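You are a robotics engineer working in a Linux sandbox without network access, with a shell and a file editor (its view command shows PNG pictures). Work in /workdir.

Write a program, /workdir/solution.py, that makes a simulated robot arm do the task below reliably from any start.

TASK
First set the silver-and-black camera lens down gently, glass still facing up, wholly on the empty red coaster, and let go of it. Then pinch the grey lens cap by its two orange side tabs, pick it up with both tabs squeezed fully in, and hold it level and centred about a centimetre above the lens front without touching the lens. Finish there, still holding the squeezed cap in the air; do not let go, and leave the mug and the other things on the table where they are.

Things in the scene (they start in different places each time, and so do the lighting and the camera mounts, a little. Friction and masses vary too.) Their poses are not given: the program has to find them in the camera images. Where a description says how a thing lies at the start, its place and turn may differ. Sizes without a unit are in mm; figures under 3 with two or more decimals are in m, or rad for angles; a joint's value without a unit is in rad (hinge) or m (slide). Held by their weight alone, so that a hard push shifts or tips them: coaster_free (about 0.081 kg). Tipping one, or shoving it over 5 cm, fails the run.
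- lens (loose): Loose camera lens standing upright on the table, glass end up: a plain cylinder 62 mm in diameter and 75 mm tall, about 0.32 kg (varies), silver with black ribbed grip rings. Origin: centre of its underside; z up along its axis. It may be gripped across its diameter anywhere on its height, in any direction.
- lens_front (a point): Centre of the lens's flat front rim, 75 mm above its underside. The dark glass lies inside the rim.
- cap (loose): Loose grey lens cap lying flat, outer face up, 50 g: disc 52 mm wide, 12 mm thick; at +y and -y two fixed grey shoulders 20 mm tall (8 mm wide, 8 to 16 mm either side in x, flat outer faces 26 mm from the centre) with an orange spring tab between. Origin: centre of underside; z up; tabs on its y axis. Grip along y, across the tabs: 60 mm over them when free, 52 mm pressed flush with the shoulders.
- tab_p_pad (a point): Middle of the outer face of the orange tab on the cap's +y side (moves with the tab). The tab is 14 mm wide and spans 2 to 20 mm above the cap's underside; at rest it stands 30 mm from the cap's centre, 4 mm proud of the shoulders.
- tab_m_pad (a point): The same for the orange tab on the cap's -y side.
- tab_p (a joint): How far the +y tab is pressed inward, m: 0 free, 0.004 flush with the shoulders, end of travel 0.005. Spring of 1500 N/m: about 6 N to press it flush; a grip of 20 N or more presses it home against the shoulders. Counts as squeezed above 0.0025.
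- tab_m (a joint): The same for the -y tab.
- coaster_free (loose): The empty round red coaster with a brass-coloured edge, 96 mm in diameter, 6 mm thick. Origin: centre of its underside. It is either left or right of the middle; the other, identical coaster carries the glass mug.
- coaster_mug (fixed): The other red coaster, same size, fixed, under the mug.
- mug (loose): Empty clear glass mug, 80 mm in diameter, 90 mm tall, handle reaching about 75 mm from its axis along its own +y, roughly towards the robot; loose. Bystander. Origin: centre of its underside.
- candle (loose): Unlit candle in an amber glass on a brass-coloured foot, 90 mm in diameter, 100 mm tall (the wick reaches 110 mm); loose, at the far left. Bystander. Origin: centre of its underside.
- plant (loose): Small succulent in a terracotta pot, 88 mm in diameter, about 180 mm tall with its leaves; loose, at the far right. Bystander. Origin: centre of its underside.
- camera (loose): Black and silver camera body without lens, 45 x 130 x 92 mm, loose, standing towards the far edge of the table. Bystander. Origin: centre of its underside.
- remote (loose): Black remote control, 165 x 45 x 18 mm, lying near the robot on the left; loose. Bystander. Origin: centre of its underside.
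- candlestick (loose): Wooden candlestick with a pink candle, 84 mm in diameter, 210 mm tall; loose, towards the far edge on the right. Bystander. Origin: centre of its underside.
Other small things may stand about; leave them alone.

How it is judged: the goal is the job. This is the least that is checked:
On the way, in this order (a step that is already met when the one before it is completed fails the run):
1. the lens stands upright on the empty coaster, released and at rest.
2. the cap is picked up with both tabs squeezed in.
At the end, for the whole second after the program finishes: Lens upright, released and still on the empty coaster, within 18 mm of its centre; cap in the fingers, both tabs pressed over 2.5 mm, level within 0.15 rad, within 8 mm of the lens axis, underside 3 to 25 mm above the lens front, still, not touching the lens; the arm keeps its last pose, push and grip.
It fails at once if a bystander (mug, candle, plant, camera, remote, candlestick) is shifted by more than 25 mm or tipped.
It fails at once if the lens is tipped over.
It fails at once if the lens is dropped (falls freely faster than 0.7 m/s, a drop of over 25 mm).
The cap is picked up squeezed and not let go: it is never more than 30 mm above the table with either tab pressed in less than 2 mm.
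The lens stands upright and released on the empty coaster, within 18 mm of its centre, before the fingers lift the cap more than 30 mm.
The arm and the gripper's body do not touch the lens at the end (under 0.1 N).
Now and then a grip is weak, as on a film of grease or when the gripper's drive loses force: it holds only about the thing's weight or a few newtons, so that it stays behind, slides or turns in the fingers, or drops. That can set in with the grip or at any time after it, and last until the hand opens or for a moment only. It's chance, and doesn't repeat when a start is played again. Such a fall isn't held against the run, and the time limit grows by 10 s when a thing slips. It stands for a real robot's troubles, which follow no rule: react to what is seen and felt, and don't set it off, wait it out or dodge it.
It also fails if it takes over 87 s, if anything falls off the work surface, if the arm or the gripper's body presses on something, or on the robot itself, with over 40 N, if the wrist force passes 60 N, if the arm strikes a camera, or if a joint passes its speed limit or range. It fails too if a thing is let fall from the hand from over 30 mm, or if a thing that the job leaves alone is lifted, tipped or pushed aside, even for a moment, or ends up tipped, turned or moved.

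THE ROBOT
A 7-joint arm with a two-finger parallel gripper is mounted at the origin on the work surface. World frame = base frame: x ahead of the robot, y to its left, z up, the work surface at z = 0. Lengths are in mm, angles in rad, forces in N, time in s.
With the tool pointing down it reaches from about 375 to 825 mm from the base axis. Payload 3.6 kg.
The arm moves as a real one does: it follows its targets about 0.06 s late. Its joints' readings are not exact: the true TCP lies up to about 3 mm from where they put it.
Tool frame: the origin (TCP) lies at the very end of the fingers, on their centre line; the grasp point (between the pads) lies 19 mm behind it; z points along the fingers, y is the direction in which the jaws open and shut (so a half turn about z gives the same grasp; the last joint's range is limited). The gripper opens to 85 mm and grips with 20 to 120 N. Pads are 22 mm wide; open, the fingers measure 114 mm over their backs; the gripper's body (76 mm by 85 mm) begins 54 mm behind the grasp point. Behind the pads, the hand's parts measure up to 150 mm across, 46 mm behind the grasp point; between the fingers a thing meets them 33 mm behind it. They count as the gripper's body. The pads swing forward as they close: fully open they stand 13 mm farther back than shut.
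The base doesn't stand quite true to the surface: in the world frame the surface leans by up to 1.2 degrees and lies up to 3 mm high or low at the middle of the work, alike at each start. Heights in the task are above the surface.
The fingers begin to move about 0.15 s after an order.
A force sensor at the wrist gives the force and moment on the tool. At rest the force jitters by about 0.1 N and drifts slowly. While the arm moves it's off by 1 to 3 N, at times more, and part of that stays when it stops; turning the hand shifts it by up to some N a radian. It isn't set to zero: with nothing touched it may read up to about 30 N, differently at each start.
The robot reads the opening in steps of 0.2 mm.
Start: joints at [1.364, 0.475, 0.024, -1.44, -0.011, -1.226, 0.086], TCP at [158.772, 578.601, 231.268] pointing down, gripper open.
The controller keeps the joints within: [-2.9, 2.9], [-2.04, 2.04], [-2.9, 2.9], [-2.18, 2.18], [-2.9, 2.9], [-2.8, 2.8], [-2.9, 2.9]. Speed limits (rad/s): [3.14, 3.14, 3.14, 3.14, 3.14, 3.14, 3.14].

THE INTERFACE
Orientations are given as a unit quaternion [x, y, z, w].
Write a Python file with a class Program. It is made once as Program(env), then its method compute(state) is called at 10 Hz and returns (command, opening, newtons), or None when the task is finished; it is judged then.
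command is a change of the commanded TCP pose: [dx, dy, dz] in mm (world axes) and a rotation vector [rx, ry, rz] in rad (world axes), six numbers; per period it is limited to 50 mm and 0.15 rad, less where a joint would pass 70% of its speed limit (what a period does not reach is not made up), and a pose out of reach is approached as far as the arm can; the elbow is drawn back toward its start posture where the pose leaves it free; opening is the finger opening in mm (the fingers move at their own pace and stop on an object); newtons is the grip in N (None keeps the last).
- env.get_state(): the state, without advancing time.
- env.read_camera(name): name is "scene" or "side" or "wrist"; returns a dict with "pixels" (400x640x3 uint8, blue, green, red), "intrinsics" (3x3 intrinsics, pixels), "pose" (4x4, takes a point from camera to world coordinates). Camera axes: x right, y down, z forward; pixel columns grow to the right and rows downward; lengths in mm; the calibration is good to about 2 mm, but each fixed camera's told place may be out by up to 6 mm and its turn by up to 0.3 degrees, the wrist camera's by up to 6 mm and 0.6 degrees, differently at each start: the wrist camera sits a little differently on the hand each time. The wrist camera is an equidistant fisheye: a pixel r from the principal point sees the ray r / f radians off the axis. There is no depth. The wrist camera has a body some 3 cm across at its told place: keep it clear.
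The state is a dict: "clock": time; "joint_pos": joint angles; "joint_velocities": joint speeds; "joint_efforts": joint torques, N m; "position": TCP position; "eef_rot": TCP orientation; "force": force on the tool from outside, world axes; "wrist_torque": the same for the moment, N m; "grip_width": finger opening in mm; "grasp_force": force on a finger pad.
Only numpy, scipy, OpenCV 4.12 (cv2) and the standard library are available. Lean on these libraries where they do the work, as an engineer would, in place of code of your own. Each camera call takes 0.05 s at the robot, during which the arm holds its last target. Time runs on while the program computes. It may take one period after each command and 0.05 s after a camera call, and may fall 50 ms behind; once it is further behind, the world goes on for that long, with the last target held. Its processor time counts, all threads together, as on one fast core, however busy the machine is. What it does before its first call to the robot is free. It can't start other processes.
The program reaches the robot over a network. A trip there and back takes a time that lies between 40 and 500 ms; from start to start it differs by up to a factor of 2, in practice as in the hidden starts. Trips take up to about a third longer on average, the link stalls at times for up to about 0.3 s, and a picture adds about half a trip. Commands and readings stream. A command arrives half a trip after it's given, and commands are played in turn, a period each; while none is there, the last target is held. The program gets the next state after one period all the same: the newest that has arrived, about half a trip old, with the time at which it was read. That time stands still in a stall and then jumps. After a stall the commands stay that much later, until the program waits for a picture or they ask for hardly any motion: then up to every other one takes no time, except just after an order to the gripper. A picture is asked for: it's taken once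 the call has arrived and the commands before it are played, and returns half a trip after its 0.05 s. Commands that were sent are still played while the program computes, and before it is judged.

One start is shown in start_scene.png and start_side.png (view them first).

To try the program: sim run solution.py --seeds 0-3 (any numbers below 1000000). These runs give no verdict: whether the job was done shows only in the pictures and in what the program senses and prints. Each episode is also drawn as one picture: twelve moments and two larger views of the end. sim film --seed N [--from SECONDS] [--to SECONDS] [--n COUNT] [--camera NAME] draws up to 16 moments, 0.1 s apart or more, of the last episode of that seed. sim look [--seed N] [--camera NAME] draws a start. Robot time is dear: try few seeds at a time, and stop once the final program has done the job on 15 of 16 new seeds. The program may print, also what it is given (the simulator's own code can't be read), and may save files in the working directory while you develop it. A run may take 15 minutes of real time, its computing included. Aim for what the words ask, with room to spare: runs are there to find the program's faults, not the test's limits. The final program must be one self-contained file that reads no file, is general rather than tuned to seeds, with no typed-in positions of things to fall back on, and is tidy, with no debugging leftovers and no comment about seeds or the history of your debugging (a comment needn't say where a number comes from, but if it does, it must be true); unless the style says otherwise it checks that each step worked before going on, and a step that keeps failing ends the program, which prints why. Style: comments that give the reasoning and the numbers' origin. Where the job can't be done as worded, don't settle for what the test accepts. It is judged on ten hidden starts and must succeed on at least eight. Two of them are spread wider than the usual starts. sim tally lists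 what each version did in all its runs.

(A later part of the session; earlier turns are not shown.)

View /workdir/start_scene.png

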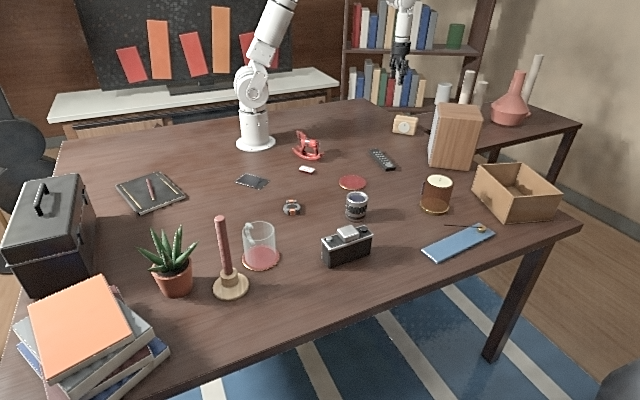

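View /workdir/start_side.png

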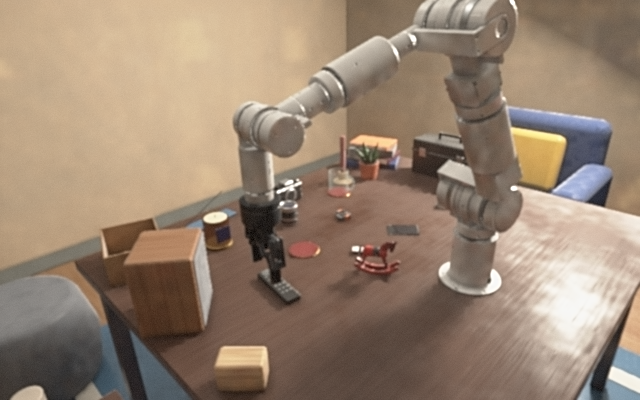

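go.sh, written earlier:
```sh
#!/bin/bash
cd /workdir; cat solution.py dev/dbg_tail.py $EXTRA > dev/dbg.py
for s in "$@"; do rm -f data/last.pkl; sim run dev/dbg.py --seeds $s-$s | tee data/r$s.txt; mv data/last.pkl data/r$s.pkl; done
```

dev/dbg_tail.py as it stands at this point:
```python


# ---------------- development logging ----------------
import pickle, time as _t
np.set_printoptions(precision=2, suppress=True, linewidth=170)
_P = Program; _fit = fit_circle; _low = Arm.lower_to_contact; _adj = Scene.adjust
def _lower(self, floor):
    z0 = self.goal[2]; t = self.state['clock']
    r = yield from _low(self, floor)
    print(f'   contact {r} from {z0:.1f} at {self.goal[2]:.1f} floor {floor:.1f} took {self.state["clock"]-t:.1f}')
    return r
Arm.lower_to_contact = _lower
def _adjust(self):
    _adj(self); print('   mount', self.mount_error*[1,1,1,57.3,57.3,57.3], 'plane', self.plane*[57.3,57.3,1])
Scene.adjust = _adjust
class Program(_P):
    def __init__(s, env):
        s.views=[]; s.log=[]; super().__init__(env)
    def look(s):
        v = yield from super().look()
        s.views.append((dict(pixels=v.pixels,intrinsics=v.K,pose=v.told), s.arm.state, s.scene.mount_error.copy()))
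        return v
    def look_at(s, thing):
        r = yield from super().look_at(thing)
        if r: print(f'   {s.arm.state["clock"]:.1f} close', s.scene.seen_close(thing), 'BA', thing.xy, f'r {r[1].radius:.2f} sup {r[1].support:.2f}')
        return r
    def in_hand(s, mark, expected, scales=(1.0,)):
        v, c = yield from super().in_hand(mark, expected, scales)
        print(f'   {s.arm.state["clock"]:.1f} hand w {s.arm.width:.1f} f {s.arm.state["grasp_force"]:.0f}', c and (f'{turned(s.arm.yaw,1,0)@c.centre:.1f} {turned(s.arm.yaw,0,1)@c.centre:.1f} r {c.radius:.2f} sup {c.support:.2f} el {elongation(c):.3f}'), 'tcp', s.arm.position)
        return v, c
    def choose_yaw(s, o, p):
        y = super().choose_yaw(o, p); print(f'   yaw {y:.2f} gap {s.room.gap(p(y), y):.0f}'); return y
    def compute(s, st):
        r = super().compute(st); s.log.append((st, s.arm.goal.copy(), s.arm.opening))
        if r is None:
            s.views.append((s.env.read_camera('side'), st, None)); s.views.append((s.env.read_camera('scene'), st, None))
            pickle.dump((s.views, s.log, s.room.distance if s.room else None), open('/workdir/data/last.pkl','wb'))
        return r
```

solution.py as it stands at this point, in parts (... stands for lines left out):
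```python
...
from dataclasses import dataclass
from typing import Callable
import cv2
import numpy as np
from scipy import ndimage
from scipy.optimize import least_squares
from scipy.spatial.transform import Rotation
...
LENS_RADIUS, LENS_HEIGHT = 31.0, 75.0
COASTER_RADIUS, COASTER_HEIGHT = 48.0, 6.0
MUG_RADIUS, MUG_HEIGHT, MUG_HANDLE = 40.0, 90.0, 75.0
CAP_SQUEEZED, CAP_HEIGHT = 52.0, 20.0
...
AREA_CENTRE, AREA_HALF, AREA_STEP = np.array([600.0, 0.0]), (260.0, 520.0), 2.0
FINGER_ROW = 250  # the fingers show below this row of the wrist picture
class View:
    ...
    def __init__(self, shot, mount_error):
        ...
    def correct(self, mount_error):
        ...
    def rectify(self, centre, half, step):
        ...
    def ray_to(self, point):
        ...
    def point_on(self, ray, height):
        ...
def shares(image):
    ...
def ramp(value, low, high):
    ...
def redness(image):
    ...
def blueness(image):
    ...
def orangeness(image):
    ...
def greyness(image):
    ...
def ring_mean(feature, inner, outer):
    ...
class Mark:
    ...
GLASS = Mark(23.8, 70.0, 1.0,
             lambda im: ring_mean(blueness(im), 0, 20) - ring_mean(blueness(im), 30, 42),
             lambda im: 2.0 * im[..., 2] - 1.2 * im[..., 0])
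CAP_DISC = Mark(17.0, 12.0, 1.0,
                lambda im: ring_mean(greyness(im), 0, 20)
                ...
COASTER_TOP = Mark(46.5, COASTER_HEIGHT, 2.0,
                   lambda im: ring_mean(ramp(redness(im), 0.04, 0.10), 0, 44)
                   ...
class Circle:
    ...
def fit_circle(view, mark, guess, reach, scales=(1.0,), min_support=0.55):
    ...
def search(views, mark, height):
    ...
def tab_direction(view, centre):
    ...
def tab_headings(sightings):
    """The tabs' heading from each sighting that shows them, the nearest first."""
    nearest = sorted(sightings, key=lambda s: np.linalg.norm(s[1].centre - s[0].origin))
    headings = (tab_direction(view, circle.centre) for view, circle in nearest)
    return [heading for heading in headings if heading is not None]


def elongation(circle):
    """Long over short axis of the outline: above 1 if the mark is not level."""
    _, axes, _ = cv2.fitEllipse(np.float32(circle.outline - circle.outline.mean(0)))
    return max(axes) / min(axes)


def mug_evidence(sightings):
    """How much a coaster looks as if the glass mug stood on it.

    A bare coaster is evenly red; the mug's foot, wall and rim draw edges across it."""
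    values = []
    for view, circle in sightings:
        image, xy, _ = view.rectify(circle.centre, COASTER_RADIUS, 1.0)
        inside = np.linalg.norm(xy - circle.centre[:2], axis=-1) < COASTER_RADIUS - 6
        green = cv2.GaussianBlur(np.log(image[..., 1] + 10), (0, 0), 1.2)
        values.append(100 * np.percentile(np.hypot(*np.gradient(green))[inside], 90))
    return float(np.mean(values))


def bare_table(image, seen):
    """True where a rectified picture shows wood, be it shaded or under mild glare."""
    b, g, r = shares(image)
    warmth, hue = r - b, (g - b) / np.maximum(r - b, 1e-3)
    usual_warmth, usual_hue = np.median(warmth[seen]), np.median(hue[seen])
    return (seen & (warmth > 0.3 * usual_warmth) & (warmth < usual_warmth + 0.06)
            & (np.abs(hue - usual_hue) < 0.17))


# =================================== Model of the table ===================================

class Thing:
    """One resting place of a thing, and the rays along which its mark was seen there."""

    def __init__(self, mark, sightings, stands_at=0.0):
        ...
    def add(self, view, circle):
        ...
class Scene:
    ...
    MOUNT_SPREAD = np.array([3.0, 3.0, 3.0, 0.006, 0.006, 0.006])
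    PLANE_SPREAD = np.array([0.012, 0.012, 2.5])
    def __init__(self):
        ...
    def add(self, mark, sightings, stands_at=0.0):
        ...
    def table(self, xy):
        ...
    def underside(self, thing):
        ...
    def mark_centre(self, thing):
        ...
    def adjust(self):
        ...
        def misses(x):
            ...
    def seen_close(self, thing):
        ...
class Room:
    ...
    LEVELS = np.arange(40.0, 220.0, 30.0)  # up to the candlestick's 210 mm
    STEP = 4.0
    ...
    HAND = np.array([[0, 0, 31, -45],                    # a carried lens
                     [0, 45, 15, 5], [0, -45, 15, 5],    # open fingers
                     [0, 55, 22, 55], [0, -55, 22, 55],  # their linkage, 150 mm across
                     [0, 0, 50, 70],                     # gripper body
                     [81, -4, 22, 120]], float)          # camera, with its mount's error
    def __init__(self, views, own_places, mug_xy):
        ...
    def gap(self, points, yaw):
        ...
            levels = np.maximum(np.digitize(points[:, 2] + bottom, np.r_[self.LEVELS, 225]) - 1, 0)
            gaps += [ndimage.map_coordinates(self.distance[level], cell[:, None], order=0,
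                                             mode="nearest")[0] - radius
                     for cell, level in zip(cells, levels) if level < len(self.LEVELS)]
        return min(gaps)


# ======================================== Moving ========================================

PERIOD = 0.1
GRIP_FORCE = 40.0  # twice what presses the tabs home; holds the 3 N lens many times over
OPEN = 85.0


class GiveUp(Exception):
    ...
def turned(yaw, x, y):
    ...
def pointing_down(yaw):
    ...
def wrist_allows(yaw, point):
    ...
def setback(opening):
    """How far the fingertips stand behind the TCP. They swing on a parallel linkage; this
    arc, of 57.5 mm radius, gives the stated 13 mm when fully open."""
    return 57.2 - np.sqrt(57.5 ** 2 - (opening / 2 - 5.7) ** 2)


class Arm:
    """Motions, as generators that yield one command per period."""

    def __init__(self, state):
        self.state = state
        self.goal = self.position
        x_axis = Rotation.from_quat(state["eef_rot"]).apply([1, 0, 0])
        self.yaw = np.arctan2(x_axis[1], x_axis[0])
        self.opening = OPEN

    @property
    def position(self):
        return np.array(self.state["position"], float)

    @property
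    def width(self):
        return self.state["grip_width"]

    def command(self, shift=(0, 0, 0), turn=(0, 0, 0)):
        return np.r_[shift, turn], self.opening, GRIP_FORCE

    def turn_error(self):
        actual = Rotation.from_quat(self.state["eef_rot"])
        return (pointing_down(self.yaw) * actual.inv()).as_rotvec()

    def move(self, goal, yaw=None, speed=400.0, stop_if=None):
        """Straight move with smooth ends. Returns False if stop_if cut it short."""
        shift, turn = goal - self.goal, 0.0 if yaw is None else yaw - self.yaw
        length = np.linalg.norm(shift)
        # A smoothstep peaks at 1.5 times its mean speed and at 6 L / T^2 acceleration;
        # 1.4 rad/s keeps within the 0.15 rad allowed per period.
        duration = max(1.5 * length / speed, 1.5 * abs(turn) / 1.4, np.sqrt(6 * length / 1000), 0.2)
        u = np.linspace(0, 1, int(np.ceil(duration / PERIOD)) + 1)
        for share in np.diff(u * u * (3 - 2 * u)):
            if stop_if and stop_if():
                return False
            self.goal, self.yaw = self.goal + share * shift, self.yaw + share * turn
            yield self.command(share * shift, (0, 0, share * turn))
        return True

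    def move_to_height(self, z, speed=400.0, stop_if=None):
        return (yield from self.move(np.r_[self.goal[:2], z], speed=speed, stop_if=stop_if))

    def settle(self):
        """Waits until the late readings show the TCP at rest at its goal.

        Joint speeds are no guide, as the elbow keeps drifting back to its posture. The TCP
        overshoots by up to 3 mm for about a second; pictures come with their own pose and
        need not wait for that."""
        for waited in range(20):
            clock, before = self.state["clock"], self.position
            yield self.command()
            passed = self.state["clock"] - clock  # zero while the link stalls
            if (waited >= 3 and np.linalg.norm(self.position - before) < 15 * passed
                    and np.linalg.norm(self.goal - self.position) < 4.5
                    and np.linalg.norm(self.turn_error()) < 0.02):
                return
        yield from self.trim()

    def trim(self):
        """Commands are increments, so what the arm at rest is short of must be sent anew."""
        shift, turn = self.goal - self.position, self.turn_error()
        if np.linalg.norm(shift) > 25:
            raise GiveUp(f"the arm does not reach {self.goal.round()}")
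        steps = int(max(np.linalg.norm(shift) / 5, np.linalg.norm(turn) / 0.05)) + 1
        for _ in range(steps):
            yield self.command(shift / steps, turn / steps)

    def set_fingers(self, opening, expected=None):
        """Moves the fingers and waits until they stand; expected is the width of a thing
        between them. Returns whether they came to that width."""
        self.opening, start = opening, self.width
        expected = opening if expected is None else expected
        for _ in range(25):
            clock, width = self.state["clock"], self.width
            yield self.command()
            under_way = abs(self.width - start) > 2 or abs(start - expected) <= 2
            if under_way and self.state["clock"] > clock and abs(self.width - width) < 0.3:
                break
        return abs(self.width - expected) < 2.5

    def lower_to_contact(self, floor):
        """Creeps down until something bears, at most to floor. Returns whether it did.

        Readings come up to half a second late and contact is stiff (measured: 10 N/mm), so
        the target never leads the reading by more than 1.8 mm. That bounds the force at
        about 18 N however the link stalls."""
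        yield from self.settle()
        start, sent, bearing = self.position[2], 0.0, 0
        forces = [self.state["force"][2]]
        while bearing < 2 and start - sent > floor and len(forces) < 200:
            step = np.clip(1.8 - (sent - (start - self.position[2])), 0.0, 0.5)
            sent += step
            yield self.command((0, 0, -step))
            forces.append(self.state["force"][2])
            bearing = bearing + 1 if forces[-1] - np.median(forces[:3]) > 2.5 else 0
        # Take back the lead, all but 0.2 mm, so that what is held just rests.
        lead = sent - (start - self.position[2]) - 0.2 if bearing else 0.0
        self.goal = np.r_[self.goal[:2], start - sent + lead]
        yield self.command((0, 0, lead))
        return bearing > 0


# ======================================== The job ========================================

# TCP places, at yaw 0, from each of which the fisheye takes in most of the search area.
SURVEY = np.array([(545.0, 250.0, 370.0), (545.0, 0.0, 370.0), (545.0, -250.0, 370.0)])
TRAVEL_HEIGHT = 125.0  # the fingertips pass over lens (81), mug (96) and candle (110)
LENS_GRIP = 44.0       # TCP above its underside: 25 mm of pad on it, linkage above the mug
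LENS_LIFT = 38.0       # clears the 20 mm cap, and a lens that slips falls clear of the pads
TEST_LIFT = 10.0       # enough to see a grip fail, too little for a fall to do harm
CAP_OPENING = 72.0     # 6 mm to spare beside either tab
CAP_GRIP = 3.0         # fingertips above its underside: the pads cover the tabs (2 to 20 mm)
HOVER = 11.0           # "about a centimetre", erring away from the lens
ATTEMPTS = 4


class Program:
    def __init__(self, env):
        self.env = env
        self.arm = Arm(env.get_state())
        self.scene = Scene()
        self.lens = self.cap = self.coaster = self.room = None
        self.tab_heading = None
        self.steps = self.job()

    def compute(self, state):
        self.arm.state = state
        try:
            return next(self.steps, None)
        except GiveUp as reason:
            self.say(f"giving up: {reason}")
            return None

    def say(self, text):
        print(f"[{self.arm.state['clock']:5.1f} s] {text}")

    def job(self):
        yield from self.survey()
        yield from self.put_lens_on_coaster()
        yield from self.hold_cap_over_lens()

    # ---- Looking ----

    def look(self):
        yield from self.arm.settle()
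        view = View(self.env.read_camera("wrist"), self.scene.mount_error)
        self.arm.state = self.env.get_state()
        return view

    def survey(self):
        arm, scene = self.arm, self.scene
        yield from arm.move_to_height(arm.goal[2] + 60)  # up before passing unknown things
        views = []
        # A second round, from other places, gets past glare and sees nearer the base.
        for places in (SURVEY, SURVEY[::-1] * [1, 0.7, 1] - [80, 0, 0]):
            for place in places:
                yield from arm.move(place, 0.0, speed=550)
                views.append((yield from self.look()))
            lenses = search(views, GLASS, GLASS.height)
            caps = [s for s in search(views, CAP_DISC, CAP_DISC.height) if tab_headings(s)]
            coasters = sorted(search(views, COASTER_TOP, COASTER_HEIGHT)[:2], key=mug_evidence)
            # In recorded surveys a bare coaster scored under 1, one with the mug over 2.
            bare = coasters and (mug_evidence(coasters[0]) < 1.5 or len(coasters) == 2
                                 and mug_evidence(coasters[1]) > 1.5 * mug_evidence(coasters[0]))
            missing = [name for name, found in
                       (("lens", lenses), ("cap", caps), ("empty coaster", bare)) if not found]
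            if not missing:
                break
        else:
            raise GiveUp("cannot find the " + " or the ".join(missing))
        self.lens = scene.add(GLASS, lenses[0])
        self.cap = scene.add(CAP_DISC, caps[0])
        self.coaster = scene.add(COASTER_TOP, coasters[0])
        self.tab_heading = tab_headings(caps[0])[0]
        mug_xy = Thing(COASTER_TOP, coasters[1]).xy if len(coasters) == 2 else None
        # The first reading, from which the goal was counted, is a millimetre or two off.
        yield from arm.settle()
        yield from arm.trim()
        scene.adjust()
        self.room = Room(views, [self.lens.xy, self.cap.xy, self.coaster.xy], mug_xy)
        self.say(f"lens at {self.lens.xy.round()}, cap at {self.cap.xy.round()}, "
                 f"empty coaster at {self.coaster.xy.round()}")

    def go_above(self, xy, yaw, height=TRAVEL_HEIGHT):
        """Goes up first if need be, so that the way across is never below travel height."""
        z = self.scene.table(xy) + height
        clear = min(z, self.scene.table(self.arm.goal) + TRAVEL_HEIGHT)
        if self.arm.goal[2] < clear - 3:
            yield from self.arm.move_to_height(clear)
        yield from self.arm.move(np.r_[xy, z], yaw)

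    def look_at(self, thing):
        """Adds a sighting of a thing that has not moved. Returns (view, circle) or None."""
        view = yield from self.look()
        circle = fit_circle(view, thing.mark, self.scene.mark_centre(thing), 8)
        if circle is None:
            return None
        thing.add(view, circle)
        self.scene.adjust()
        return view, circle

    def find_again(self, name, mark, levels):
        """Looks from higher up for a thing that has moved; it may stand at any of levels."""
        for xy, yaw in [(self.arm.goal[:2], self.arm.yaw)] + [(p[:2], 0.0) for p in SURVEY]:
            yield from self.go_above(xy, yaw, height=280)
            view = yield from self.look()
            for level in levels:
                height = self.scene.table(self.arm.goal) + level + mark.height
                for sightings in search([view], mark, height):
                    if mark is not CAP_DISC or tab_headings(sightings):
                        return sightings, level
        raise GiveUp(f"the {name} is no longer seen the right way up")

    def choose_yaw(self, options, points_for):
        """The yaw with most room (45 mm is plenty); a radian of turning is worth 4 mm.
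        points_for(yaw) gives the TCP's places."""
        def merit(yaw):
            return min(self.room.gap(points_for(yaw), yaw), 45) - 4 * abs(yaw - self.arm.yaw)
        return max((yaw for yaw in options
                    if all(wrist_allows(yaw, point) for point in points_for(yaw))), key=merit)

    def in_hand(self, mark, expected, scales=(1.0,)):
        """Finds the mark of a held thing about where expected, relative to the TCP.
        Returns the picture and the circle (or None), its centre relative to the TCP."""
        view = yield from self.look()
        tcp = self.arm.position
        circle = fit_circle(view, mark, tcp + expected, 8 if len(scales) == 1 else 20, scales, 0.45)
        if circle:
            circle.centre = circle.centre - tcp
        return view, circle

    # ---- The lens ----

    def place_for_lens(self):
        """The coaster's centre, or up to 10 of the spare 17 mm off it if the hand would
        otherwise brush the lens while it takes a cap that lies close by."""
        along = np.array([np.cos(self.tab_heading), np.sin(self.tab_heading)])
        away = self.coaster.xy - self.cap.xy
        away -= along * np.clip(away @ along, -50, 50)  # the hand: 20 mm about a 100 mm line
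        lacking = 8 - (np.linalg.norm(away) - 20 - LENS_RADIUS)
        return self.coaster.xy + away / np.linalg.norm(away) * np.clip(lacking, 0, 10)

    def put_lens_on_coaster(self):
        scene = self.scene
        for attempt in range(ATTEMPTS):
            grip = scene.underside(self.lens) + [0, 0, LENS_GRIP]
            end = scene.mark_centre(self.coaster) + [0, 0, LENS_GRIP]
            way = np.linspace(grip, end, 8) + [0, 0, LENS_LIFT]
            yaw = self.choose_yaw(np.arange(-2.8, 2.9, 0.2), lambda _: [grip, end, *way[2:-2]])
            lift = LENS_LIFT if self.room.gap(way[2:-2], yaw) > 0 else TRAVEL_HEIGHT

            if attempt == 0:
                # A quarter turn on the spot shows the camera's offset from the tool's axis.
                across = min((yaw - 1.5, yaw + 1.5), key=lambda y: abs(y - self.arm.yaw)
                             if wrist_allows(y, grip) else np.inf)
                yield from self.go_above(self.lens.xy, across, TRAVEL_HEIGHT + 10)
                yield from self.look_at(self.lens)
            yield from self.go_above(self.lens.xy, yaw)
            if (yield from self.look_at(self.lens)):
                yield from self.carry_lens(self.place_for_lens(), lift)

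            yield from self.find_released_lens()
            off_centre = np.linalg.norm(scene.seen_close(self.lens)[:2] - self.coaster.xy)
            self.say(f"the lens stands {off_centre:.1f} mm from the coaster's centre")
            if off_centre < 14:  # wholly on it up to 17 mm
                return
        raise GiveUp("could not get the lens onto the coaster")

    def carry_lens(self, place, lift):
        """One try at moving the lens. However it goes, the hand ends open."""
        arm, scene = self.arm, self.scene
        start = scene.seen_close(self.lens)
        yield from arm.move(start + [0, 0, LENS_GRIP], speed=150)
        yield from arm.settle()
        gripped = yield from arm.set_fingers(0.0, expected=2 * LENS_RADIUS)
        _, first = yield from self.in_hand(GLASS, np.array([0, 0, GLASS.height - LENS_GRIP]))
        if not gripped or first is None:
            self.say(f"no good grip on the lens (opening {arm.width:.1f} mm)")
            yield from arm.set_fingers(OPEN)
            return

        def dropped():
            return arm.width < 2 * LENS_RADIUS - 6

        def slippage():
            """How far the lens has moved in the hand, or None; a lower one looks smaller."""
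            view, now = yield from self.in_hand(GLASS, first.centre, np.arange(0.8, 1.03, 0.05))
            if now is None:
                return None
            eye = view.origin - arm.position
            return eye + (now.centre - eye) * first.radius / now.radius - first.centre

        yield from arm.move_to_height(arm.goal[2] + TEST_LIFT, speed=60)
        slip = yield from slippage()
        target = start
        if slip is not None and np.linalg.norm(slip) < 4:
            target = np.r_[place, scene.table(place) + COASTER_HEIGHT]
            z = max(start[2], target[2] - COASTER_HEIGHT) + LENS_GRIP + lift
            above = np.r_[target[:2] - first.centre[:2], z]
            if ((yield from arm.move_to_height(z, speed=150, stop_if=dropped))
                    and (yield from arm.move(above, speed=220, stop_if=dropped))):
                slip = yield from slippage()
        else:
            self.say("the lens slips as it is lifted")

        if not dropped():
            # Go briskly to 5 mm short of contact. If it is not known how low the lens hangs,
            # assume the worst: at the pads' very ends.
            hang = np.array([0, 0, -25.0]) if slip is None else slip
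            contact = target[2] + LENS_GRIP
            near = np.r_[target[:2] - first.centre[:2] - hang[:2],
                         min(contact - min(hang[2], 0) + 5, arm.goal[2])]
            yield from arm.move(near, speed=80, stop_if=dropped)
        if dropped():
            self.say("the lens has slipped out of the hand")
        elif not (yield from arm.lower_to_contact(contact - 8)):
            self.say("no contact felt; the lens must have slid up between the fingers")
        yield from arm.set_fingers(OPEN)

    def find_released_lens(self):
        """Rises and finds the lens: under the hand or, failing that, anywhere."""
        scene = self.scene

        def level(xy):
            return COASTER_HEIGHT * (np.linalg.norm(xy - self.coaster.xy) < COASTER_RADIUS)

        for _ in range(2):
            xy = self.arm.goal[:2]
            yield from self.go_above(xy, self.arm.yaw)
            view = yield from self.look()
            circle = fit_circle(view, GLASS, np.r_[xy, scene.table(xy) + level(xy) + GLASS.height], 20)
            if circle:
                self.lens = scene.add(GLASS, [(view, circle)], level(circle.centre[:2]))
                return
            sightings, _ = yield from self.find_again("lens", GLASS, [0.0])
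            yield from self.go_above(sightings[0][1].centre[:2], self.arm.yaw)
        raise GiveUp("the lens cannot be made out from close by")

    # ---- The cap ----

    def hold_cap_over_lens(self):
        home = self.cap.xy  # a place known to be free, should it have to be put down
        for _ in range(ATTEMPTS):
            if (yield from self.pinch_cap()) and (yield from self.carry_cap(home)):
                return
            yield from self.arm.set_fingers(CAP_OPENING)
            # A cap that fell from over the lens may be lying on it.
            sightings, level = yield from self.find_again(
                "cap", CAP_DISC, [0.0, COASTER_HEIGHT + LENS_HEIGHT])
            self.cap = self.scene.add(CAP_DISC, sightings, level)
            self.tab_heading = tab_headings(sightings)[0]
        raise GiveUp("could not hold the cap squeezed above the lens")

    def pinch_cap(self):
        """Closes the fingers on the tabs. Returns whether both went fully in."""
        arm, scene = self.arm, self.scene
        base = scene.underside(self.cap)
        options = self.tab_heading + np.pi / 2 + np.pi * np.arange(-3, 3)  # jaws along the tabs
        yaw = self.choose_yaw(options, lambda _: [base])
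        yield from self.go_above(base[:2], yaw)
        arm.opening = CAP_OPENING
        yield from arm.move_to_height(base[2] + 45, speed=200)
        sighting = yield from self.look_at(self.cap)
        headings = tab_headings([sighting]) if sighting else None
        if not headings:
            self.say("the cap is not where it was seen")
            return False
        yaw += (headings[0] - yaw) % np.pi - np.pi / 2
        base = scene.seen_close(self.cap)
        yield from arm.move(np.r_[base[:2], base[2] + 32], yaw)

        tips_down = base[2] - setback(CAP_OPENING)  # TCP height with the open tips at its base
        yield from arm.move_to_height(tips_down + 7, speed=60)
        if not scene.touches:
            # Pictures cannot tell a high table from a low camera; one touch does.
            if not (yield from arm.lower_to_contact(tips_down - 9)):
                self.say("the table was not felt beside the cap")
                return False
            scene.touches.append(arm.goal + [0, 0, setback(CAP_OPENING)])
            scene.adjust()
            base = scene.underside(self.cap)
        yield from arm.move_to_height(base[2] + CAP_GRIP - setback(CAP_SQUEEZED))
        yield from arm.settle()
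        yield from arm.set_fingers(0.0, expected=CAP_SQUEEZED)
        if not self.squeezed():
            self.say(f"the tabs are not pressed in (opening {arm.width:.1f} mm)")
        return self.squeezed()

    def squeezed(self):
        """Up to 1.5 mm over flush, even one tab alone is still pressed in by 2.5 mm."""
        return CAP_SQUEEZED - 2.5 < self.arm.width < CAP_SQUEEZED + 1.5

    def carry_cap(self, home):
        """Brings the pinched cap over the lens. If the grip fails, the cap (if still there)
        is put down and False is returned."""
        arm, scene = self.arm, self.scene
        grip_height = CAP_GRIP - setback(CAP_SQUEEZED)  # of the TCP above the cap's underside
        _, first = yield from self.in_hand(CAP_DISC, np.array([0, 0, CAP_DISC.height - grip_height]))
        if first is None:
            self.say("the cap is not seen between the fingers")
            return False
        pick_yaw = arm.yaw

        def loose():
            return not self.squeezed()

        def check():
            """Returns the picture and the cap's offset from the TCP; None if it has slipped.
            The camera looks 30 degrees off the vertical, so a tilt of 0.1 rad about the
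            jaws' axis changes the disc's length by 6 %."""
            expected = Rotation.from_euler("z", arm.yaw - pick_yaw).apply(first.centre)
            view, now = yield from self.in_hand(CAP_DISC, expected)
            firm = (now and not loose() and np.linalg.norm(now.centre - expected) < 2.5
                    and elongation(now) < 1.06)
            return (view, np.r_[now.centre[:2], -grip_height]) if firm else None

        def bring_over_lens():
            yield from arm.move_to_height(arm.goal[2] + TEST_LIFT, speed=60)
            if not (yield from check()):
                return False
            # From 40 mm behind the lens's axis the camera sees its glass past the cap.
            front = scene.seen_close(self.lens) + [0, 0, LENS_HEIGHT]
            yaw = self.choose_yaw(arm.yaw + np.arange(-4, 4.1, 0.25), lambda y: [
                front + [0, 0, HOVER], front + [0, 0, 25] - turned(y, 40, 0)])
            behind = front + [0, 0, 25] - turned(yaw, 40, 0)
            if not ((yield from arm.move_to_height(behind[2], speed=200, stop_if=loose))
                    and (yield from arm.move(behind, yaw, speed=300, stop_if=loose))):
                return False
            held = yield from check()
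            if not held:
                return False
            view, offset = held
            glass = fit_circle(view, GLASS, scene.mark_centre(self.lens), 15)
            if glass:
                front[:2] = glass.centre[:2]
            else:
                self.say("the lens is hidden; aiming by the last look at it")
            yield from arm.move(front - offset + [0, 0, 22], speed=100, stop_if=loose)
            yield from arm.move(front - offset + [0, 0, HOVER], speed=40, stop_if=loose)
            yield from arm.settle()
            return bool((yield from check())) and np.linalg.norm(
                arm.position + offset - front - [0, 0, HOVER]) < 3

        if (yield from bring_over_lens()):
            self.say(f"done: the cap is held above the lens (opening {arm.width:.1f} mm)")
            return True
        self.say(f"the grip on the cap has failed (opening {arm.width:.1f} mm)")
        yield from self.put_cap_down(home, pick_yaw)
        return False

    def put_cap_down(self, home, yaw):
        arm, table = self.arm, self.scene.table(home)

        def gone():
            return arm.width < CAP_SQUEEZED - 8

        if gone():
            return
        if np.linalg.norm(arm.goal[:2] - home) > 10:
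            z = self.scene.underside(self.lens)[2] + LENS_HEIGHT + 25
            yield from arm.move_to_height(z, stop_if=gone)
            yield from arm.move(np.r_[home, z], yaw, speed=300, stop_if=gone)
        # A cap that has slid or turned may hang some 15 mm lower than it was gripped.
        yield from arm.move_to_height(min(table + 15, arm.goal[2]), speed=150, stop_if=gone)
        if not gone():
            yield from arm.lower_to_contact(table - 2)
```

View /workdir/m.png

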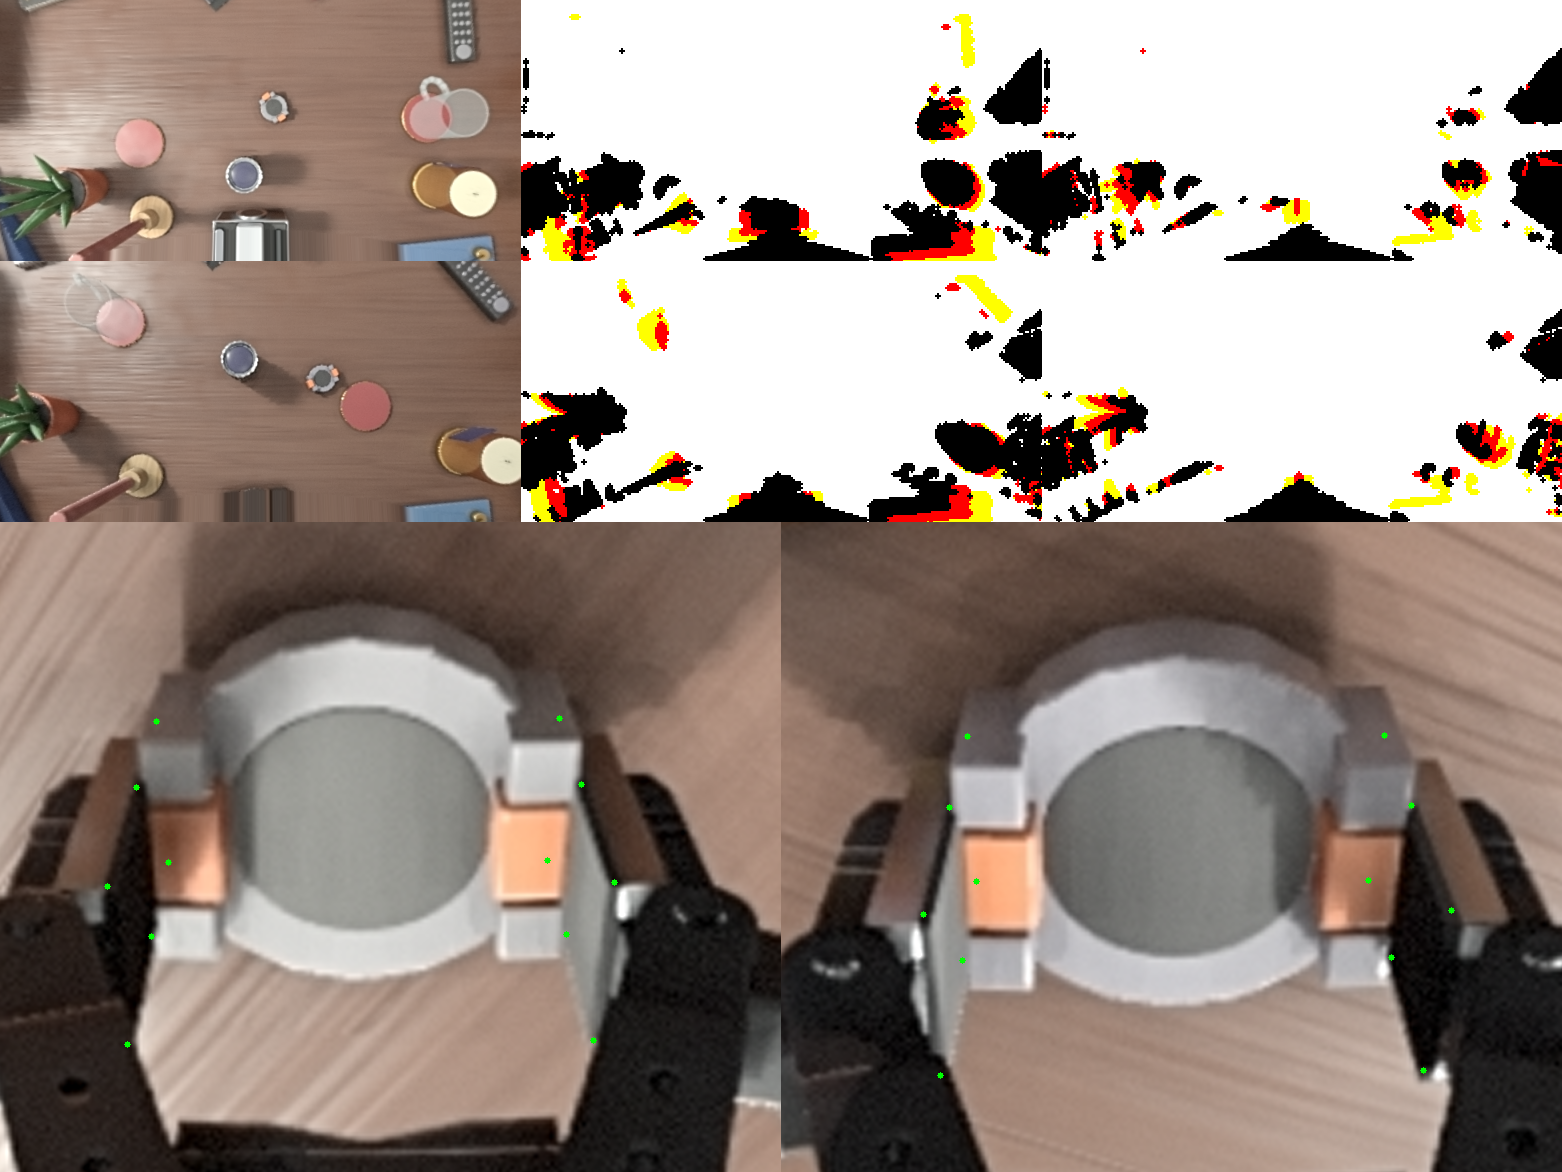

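```bash
cd /workdir; cat > dev/t5.py <<'E'
import pickle,sys,glob;sys.path.insert(0,'.')
from solution import *
np.set_printoptions(precision=1,suppress=True,linewidth=170)
def rim(view,circle):
    image,xy,_=view.rectify(circle.centre+[0,0,MUG_HEIGHT],56,1.0)
    b=np.log(image[...,0]+10)
    ridge=np.clip(cv2.GaussianBlur(b,(0,0),1.0)-cv2.GaussianBlur(b,(0,0),3.0),-.03,.03)/.03
    d=np.hypot(*np.mgrid[-42:43,-42:43]);k=np.float32(np.abs(d-38.5)<1.5)
    return cv2.matchTemplate(np.float32(ridge),k/k.sum(),cv2.TM_CCORR)[8:-8,8:-8].max()
def chroma(view,circle):
    image,xy,_=view.rectify(circle.centre,COASTER_RADIUS,1.0)
    inside=np.linalg.norm(xy-circle.centre[:2],axis=-1)<COASTER_RADIUS-6
    g=cv2.GaussianBlur(np.log((image[...,1]+10)/(image[...,2]+10)),(0,0),1.2)
    return 100*np.percentile(np.hypot(*np.gradient(g))[inside],90)
for f in sorted(glob.glob('data/[sr][0-9]*.pkl')):
    R=pickle.load(open(f,'rb'))[0][:3]
    V=[View(r[1] if f[5]=='s' else r[0],np.zeros(6)) for r in R]
    for c in sorted(search(V,COASTER_TOP,6),key=mug_evidence): print(f,c[0][1].centre[:2],np.array([mug_evidence([x]) for x in c]),'chroma',np.array([chroma(*x) for x in c]),'rim',np.array([10*rim(*x) for x in c]))
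E
python3 dev/t5.py
```

```text
data/r0.pkl [ 506.4 -327.3] [0.6 0.5] chroma [0.9 0.6] rim [2.1 1.7]
data/r0.pkl [487.1 368. ] [6.3 3.3] chroma [3.9 2.1] rim [9.8 9.1]
data/r10.pkl [ 625.9 -240.6] [0.8 0.7] chroma [0.5 0.5] rim [1.8 5.9]
data/r10.pkl [576.4 332. ] [6.3 5.3 3.8] chroma [4.1 3.1 2. ] rim [9.7 9.7 9.5]
data/r18.pkl [629.3 206.1] [0.4 0.5 0.6] chroma [0.4 0.5 0.8] rim [6.4 0.9 0.4]
data/r18.pkl [ 463.3 -275.7] [1.2 3.2] chroma [0.5 2.1] rim [4.7 8.7]
data/s1.pkl [584.7 218.5] [0.3 0.5 0.8] chroma [0.3 0.4 0.8] rim [2.7 1.2 1. ]
data/s1.pkl [ 590.1 -255.6] [2.  3.  3.9] chroma [1.5 1.9 2.8] rim [3.5 8.  7.6]
data/s10.pkl [ 625.5 -239.7] [0.9 0.6] chroma [0.4 0.4] rim [2.6 3.2]
data/s10.pkl [577.1 327.9] [6.1 3.9 4. ] chroma [4.3 2.8 2.3] rim [9.8 9.1 9.7]
data/s12.pkl [571.3 273.5] [0.4 0.4 0.6] chroma [0.2 0.3 0.7] rim [1.1 1.4 0.5]
data/s12.pkl [ 589.  -242.8] [1.8 2.5 4. ] chroma [1.3 1.8 3.3] rim [7.5 8.8 8.8]
data/s18.pkl [629.4 206.7] [0.4 0.5 0.6] chroma [0.3 0.3 0.6] rim [2.9 1.2 0.6]
data/s18.pkl [ 465.  -275.6] [2.6] chroma [1.8] rim [8.1]
data/s22.pkl [506.1 372.1] [0.5 0.7 0.8] chroma [0.5 0.9 1.2] rim [0.9 0.9 1.1]
data/s22.pkl [ 483.5 -236.6] [2.3 4.1 6.5] chroma [1.7 2.5 4.4] rim [7.7 6.6 7.6]
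data/s5.pkl [406.9 284. ] [0.5 0.6 0.7] chroma [0.7 1.  1.2] rim [2.3 0.9 2. ]
data/s5.pkl [ 639.9 -230.8] [1.4 2.8 5.3] chroma [1.1 1.7 3.3] rim [8.4 7.8 7.4]
```

```bash
cd /workdir; python3 - <<'E'
s=open('solution.py').read()
def rep(a,b):
    global s
    assert s.count(a)==1,(s.count(a),a)
    s=s.replace(a,b)
def between(a,b,new):
    global s
    i=s.index(a);j=s.index(b,i) if b else len(s)
    s=s[:i]+new+s[j:]
between("def mug_evidence(","def bare_table(",'''def mug_evidence(sightings):
    """Above 1 if the glass mug seems to stand on this coaster.

    Two cues are multiplied, as a shadow can fake the first and wood grain the second: the
    mug draws edges across the even red, and its rim is a pale ring 90 mm higher up."""
    edges, rims = [], []
    ring = np.float32(np.abs(np.hypot(*np.mgrid[-42:43, -42:43]) - (MUG_RADIUS - 1.5)) < 1.5)
    for view, circle in sightings:
        image, xy, _ = view.rectify(circle.centre, COASTER_RADIUS, 1.0)
        inside = np.linalg.norm(xy - circle.centre[:2], axis=-1) < COASTER_RADIUS - 6
        green = cv2.GaussianBlur(np.log(image[..., 1] + 10), (0, 0), 1.2)
        edges.append(np.percentile(np.hypot(*np.gradient(green))[inside], 90))

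        image, _, _ = view.rectify(circle.centre + [0, 0, MUG_HEIGHT], 48, 1.0)
        blue = np.log(image[..., 0] + 10)
        ridge = cv2.GaussianBlur(blue, (0, 0), 1.0) - cv2.GaussianBlur(blue, (0, 0), 3.0)
        rims.append(cv2.matchTemplate(np.clip(ridge / 0.03, -1, 1), ring / ring.sum(),
                                      cv2.TM_CCORR).max())
    # Each divisor lies between the values recorded for bare coasters and for the mug.
    return float(np.sqrt(min(np.mean(edges) / 0.014, 1.5) * max(np.mean(rims) / 0.5, 0.0)))


''')
between("            # In recorded surveys","            missing =",'''            evidence = [mug_evidence(sightings) for sightings in coasters]
            bare = coasters and (evidence[0] < 1 or evidence[-1] > 1.3 * evidence[0])
''')
rep('''# ======================================== Moving''','''class Hold:
    """Where a thing's mark sat when it was gripped. Camera and fingers move as one, so any
    later change in the camera's own axes is slip, whatever the arm's readings say."""

    def __init__(self, mark, view, circle, tcp, yaw):
        self.mark, self.radius = mark, circle.radius
        self.seat = (circle.centre - view.origin) @ view.axes
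        self.from_tcp, self.yaw = (circle.centre - tcp) * [1, 1, 0], yaw

    def offset(self, yaw):
        """The level vector from the TCP to the thing's axis."""
        return Rotation.from_euler("z", yaw - self.yaw).apply(self.from_tcp)

    def slip(self, view):
        """Returns the mark's shift (world axes) and outline, or None twice if it is gone.
        A mark that has slid down looks smaller, which tells that shift from a level one."""
        seat = view.origin + view.axes @ self.seat
        circle = fit_circle(view, self.mark, seat, 20, np.arange(0.8, 1.03, 0.05), 0.45)
        if circle is None:
            return None, None
        if np.linalg.norm(circle.centre - seat) < 1.5:  # too little for the size to tell more
            return circle.centre - seat, circle
        centre = view.origin + (circle.centre - view.origin) * self.radius / circle.radius
        return centre - seat, circle


# ======================================== Moving''')
between("    def find_again(","    def choose_yaw(",'''    def find_released(self, name, mark, level_at):
        """Rises and finds a thing that has left the hand: right below or, failing that,
        anywhere. level_at(xy) is the height of what it would stand on there."""
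        arm, scene = self.arm, self.scene
        for _ in range(2):
            xy = arm.goal[:2]
            yield from self.go_above(xy, arm.yaw)
            view = yield from self.look()
            circle = fit_circle(view, mark, np.r_[xy, scene.table(xy) + level_at(xy) + mark.height], 20)
            if circle and plausible(mark, [(view, circle)]):
                return scene.add(mark, [(view, circle)], level_at(circle.centre[:2])), (view, circle)
            xy = yield from self.search_from_above(name, mark, {0.0, level_at(self.lens.xy)})
            yield from self.go_above(xy, arm.yaw)
        raise GiveUp(f"the {name} cannot be made out from close by")

    def search_from_above(self, name, mark, levels):
        for xy, yaw in [(self.arm.goal[:2], self.arm.yaw)] + [(p[:2], 0.0) for p in SURVEY]:
            yield from self.go_above(xy, yaw, height=280)
            view = yield from self.look()
            for level in sorted(levels):
                for sightings in search([view], mark, self.scene.table(xy) + level + mark.height):
                    if plausible(mark, sightings):
                        return sightings[0][1].centre[:2]
        raise GiveUp(f"the {name} is no longer seen the right way up")

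''')
rep('''def elongation(''','''def plausible(mark, sightings):
    """A dark disc on grey is the cap only if it has its tabs."""
    return mark is not CAP_DISC or bool(tab_headings(sightings))


def elongation(''')
rep("CAP_DISC.height) if tab_headings(s)]","CAP_DISC.height) if plausible(CAP_DISC, s)]")
between("    def in_hand(","    # ---- The lens",'''    def take_hold(self, mark, grip_height):
        """Notes how a thing just gripped, grip_height above its underside, sits in the hand."""
        view = yield from self.look()
        tcp = self.arm.position
        circle = fit_circle(view, mark, tcp + [0, 0, mark.height - grip_height], 8, min_support=0.45)
        return circle and Hold(mark, view, circle, tcp, self.arm.yaw)

''')
rep("            yield from self.find_released_lens()\n","            self.lens, _ = yield from self.find_released(\"lens\", GLASS, level_at)\n")
rep('''    def put_lens_on_coaster(self):
        scene = self.scene
''','''    def put_lens_on_coaster(self):
        scene = self.scene

        def level_at(xy):
            return COASTER_HEIGHT * (np.linalg.norm(xy - self.coaster.xy) < COASTER_RADIUS)

''')
rep('''                yield from self.carry_lens(self.place_for_lens(), lift)
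''','''                yield from self.carry_lens(self.place_for_lens(), lift)
                yield from self.arm.set_fingers(OPEN)
''')
between("    def carry_lens(","    # ---- The cap",'''    def carry_lens(self, place, lift):
        """One try at moving the lens. However it goes, the hand may be opened afterwards."""
        arm, scene = self.arm, self.scene

        def dropped():
            return arm.width < 2 * LENS_RADIUS - 6

        start = scene.seen_close(self.lens)
        yield from arm.move(start + [0, 0, LENS_GRIP], speed=150)
        yield from arm.settle()
        gripped = yield from arm.set_fingers(0.0, expected=2 * LENS_RADIUS)
        hold = yield from self.take_hold(GLASS, LENS_GRIP)
        if not (gripped and hold):
            self.say(f"no good grip on the lens (opening {arm.width:.1f} mm)")
            return

        yield from arm.move_to_height(arm.goal[2] + TEST_LIFT, speed=60)
        slip, _ = hold.slip((yield from self.look()))
        if slip is None or np.linalg.norm(slip) > 4 or arm.state["grasp_force"] < GRIP_FORCE / 3:
            self.say("the grip on the lens is weak; putting it back")
            target = start
        else:
            target = np.r_[place, scene.table(place) + COASTER_HEIGHT]
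            z = max(start[2], scene.table(place)) + LENS_GRIP + lift
            above = np.r_[place, z] - hold.offset(arm.yaw)
            yield from arm.move_to_height(z, speed=150, stop_if=dropped)
            if (yield from arm.move(above, speed=220, stop_if=dropped)):
                slip, _ = hold.slip((yield from self.look()))

        # Go briskly to 5 mm short of contact. If it is not known how low the lens hangs,
        # assume the worst: at the pads' very ends.
        slip = np.array([0, 0, -25.0]) if slip is None else slip
        contact = target - hold.offset(arm.yaw) - slip * [1, 1, 0] + [0, 0, LENS_GRIP]
        near = np.r_[contact[:2], min(contact[2] - min(slip[2], 0) + 5, arm.goal[2])]
        yield from arm.move(near, speed=80, stop_if=dropped)
        if dropped():
            self.say("the lens has slipped out of the hand")
        elif not (yield from arm.lower_to_contact(contact[2] - 9)):
            self.say("no contact felt; the lens must have slid up between the fingers")

''')
between("    def hold_cap_over_lens(","    def pinch_cap(",'''    def hold_cap_over_lens(self):
        def level_at(xy):
            """A cap that fell from over the lens may be lying on it."""
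            on_lens = np.linalg.norm(xy - self.lens.xy) < LENS_RADIUS
            return (COASTER_HEIGHT + LENS_HEIGHT) * on_lens

        home = self.cap.xy  # a place known to be free, should the cap have to be put down
        for _ in range(ATTEMPTS):
            if (yield from self.pinch_cap()):
                home, pick_yaw = home if self.cap.stands_at else self.cap.xy, self.arm.yaw
                if (yield from self.carry_cap()):
                    self.say(f"done: the cap is held above the lens (opening {self.arm.width:.1f} mm)")
                    return
                self.say(f"the grip on the cap has failed (opening {self.arm.width:.1f} mm)")
                yield from self.put_cap_down(home, pick_yaw)
            yield from self.arm.set_fingers(CAP_OPENING)
            self.cap, sighting = yield from self.find_released("cap", CAP_DISC, level_at)
            self.tab_heading = tab_headings([sighting])[0]
        raise GiveUp("could not hold the cap squeezed above the lens")

''')
between("    def carry_cap(","    def put_cap_down(",'''    def carry_cap(self):
        """Brings the pinched cap over the lens. Returns whether it is there, firmly held."""
        arm, scene = self.arm, self.scene
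        grip_height = CAP_GRIP - setback(CAP_SQUEEZED)  # of the TCP above the cap's underside
        hold = yield from self.take_hold(CAP_DISC, grip_height)
        if not hold:
            return False

        def loose():
            return not self.squeezed()

        def firm(view):
            """The camera looks 30 degrees off the vertical, so a tilt of 0.1 rad about the
            jaws' axis changes the disc's length by 6 %."""
            slip, circle = hold.slip(view)
            return circle and not loose() and np.linalg.norm(slip) < 3 and elongation(circle) < 1.06

        yield from arm.move_to_height(arm.goal[2] + TEST_LIFT, speed=60)
        if not firm((yield from self.look())):
            return False

        # From 40 mm behind the lens's axis the camera sees its glass past the cap.
        front = scene.seen_close(self.lens) + [0, 0, LENS_HEIGHT]
        yaw = self.choose_yaw(arm.yaw + np.arange(-4, 4.1, 0.25), lambda y: [
            front + [0, 0, HOVER], front + [0, 0, 25] - turned(y, 40, 0)])
        behind = front + [0, 0, 25] - turned(yaw, 40, 0)
        yield from arm.move_to_height(behind[2], speed=200, stop_if=loose)
        if not (yield from arm.move(behind, yaw, speed=300, stop_if=loose)):
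            return False
        view = yield from self.look()
        if not firm(view):
            return False
        glass = fit_circle(view, GLASS, scene.mark_centre(self.lens), 15)
        if glass:
            front[:2] = glass.centre[:2]
        else:
            self.say("the lens is not made out; aiming by the last look at it")

        hover = front - hold.offset(yaw) + [0, 0, HOVER + grip_height]
        if not ((yield from arm.move(hover + [0, 0, 10], speed=100, stop_if=loose))
                and (yield from arm.move(hover, speed=40, stop_if=loose))):
            return False
        yield from arm.settle()  # with the picture's own wait, long enough to stand quite still
        return firm((yield from self.look()))

''')
rep("self.arm.width < CAP_SQUEEZED + 1.5","self.arm.width < CAP_SQUEEZED + 1.0")
rep('''"""Up to 1.5 mm over flush, even one tab alone is still pressed in by 2.5 mm."""''','''"""With the tabs flush the opening reads 51 mm, as the pads give a little."""''')
open('solution.py','w').write(s)

t=open('dev/dbg_tail.py').read()
a=t.index("    def in_hand");b=t.index("    def choose_yaw")
t=t[:a]+'''    def take_hold(s, mark, h):
        r = yield from super().take_hold(mark, h)
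        print(f'   {s.arm.state["clock"]:.1f} hold w {s.arm.width:.1f} f {s.arm.state["grasp_force"]:.0f}', r and f'{turned(s.arm.yaw,1,0)@r.from_tcp:.1f} {turned(s.arm.yaw,0,1)@r.from_tcp:.1f} r {r.radius:.2f}', s.arm.position)
        return r
    def carry_lens(s, place, lift):
        print('   lift', lift, 'off', place - s.coaster.xy)
        yield from super().carry_lens(place, lift)
'''+t[b:]
t=t.replace("class Program(_P):",'''_slip = Hold.slip; _mug = mug_evidence; _seen=set()
def _s(self, view):
    a, c = _slip(self, view); print('   slip', a, c and f'r {c.radius:.2f} sup {c.support:.2f} el {elongation(c):.3f}'); return a, c
Hold.slip = _s
def mug_evidence(x):
    v = _mug(x)
    if v not in _seen: _seen.add(v); print(f'   mug {v:.2f} n {len(x)}')
    return v
class Program(_P):''').replace("_adj(self); print(","_adj(self); self.touches and print(")
t=t.replace("            s.views.append((s.env.read_camera('side')","            print('   end', s.arm.position, 'lens', s.lens and s.scene.seen_close(s.lens))\n            s.views.append((s.env.read_camera('side')")
open('dev/dbg_tail.py','w').write(t)
E
dev/go.sh 22 5 20 6
```

```text
seed 22: ran (43.8 s, 0.42 s of it while the program computed)
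  peaks (forces smoothed over 0.04 s; joint_speed as a share of its limit): {'wrist_N': 16.03, 'joint_speed': 0.39}
  printed:
       mug 0.32 n 3
       mug 1.59 n 3
    [  8.4 s] lens at [ 629. -118.], cap at [489.  89.], empty coaster at [507. 372.]
       yaw -1.20 gap 7
       10.5 close [ 630.16 -116.78   -2.17] BA [ 630.01 -116.8 ] r 23.57 sup 0.92
       12.9 close [ 631.28 -115.87   -2.21] BA [ 631.26 -115.94] r 23.69 sup 0.90
       lift 38.0 off [0. 0.]
       15.6 hold w 60.7 f 44 0.2 -0.1 r 23.79 [ 631.42 -115.78   41.65]
       slip [ 0.01 -0.06  0.  ] r 23.80 sup 0.89 el 1.015
       slip [-0.03 -0.1   0.  ] r 23.77 sup 0.88 el 1.014
       contact True from 56.6 at 49.0 floor 42.6 took 2.4
    [ 26.6 s] the lens stands 0.6 mm from the coaster's centre
       yaw -0.50 gap 150
       29.5 close [489.77  91.24  -1.35] BA [489.93  91.12] r 16.67 sup 0.94
       contact True from -2.7 at -11.7 floor -18.7 took 2.9
       mount [-0.83 -1.68 -1.46 -0.05 -0.14  0.32] plane [ 0.2   0.21 -3.3 ]
       35.7 hold w 50.9 f 42 0.1 -0.0 r 16.77 [490.41  91.47  -2.71]
       slip [-0.01  0.04  0.  ] r 16.74 sup 0.85 el 1.019
       yaw -0.51 gap -11
       slip [ 0.09 -0.11  0.  ] r 16.77 sup 0.86 el 1.014
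       slip [ 0.09 -0.14  0.  ] r 16.77 sup 0.86 el 1.015
    [ 41.9 s] done: the cap is held above the lens (opening 50.9 mm)
       end [508.79 373.77  89.16] lens [509.   373.83   3.73]
seed 22 drawn, picture: /workdir/pics/film_12_22.png
1 run
seed 5: ran (54.93 s, 0.66 s of it while the program computed)
  peaks (forces smoothed over 0.04 s; joint_speed as a share of its limit): {'wrist_N': 17.26, 'joint_speed': 0.56}
  printed:
       mug 0.32 n 3
       mug 1.59 n 3
    [  9.2 s] lens at [552. 173.], cap at [444. 127.], empty coaster at [404. 286.]
       yaw 0.00 gap -31
       12.2 close [547.75 174.12  -1.84] BA [547.86 174.17] r 23.60 sup 1.00
       14.6 close [548.55 175.14  -2.07] BA [548.24 175.02] r 23.73 sup 0.96
       lift 125.0 off [0. 0.]
       17.4 hold w 60.7 f 44 0.9 0.2 r 23.65 [548.59 175.48  42.07]
       slip [ 0.13 -0.04 -4.76] r 22.75 sup 0.92 el 1.003
    [ 18.4 s] the grip on the lens is weak; putting it back
       contact True from 51.7 at 46.5 floor 32.9 took 2.3
    [ 23.3 s] the lens stands 186.6 mm from the coaster's centre
       yaw 0.00 gap -25
       24.2 close [548.23 174.82  -2.14] BA [548.24 174.82] r 23.75 sup 0.93
       lift 125.0 off [0. 0.]
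       27.0 hold w 60.7 f 43 0.7 0.2 r 23.71 [548.13 174.95  41.72]
       slip [0.01 0.02 0.  ] r 23.70 sup 1.00 el 1.008
       slip [0.09 0.02 0.  ] r 23.71 sup 0.92 el 1.011
       contact True from 52.6 at 46.0 floor 38.6 took 2.3
    [ 38.4 s] the lens stands 0.3 mm from the coaster's centre
       yaw 0.75 gap 46
       40.9 close [439.91 129.73  -2.36] BA [439.84 129.65] r 16.79 sup 0.93
       contact True from -3.7 at -12.6 floor -19.7 took 2.8
       mount [-2.2   3.7   0.49  0.02  0.05 -0.09] plane [ 0.27 -0.31 -2.79]
       47.1 hold w 50.9 f 43 0.6 -0.1 r 16.98 [440.17 129.82  -3.75]
       slip [-0.03 -0.01  0.  ] r 17.01 sup 0.82 el 1.021
       yaw 1.25 gap 7
       slip [0.03 0.07 0.  ] r 16.91 sup 0.83 el 1.035
       slip [0.01 0.09 0.  ] r 16.91 sup 0.83 el 1.034
    [ 52.8 s] done: the cap is held above the lens (opening 50.9 mm)
       end [398.73 287.48  85.91] lens [400.01 288.44   0.71]
seed 5 drawn, picture: /workdir/pics/film_13_5.png
1 run
seed 20: ran (44.59 s, 0.53 s of it while the program computed)
  peaks (forces smoothed over 0.04 s; joint_speed as a share of its limit): {'wrist_N': 18.6, 'joint_speed': 0.42}
  printed:
       mug 0.22 n 3
       mug 1.57 n 3
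    [  8.8 s] lens at [ 571. -190.], cap at [528.   3.], empty coaster at [606. 126.]
       yaw 0.00 gap 22
       11.3 close [ 572.04 -190.49   -1.38] BA [ 572.01 -190.48] r 23.68 sup 0.90
       13.7 close [ 573.72 -189.77   -2.13] BA [ 573.19 -189.66] r 23.68 sup 0.96
       lift 38.0 off [0. 0.]
       16.5 hold w 60.5 f 44 1.2 0.2 r 23.55 [ 573.87 -189.52   42.03]
       slip [-0.01 -0.07  0.  ] r 23.51 sup 0.89 el 1.016
       slip [ 0.04 -0.14  0.  ] r 23.51 sup 0.96 el 1.011
       contact True from 56.8 at 50.7 floor 42.8 took 2.1
    [ 26.1 s] the lens stands 0.3 mm from the coaster's centre
       yaw -1.42 gap 105
       29.2 close [530.32   4.12  -0.06] BA [530.25   4.07] r 16.83 sup 1.00
       contact True from -1.4 at -11.6 floor -17.4 took 4.0
       mount [-0.67  0.03  2.6   0.38  0.1   0.16] plane [ 0.22  0.51 -3.01]
       36.6 hold w 50.9 f 43 0.0 0.3 r 17.01 [530.56   3.91  -2.77]
       slip [-0.05 -0.04  0.  ] r 17.02 sup 0.92 el 1.021
       yaw -1.41 gap 74
       slip [ 0.05 -0.1   0.  ] r 16.98 sup 0.89 el 1.014
       slip [ 0.04 -0.06  0.  ] r 16.98 sup 0.89 el 1.014
    [ 42.6 s] done: the cap is held above the lens (opening 50.9 mm)
       end [607.34 127.35  89.44] lens [607.57 127.4    4.16]
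seed 20 drawn, picture: /workdir/pics/film_14_20.png
1 run
seed 6: ran (50.98 s, 0.52 s of it while the program computed)
  peaks (forces smoothed over 0.04 s; joint_speed as a share of its limit): {'wrist_N': 18.26, 'joint_speed': 0.38}
  printed:
       mug 0.31 n 3
       mug 1.57 n 2
    [  9.3 s] lens at [601. 122.], cap at [469. -22.], empty coaster at [ 401. -208.]
       yaw -2.00 gap 15
       12.0 close [601.48 122.68   1.35] BA [601.45 122.62] r 23.77 sup 0.94
       14.6 close [601.91 124.98   1.26] BA [601.98 124.82] r 23.82 sup 0.99
       lift 38.0 off [0. 0.]
       17.8 hold w 60.5 f 43 -0.2 0.4 r 23.91 [601.97 124.59  45.37]
       slip [-0.08 -0.09  0.  ] r 23.90 sup 0.92 el 1.012
       slip [0.07 0.12 0.  ] r 23.88 sup 0.92 el 1.011
       contact True from 55.3 at 45.5 floor 41.3 took 3.6
    [ 29.9 s] the lens stands 2.0 mm from the coaster's centre
       yaw -0.07 gap 77
       33.6 close [470.09 -19.58  -0.2 ] BA [470.   -19.51] r 16.73 sup 1.00
       contact True from -1.5 at -13.0 floor -17.5 took 4.7
       mount [-2.03 -1.13  4.26  0.24  0.08  0.29] plane [ 0.7   0.38 -2.86]
       42.0 hold w 50.9 f 43 0.2 0.2 r 16.82 [470.42 -19.71  -3.88]
       slip [-0.03 -0.03  0.  ] r 16.90 sup 0.90 el 1.005
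       yaw -0.07 gap 22
       slip [-0.04 -0.03  0.  ] r 16.92 sup 0.90 el 1.009
       slip [-0.04 -0.05  0.  ] r 16.93 sup 0.90 el 1.009
    [ 48.7 s] done: the cap is held above the lens (opening 50.9 mm)
       end [ 402.87 -205.82   84.91] lens [ 402.53 -206.18   -0.62]
seed 6 drawn, picture: /workdir/pics/film_15_6.png
1 run
```

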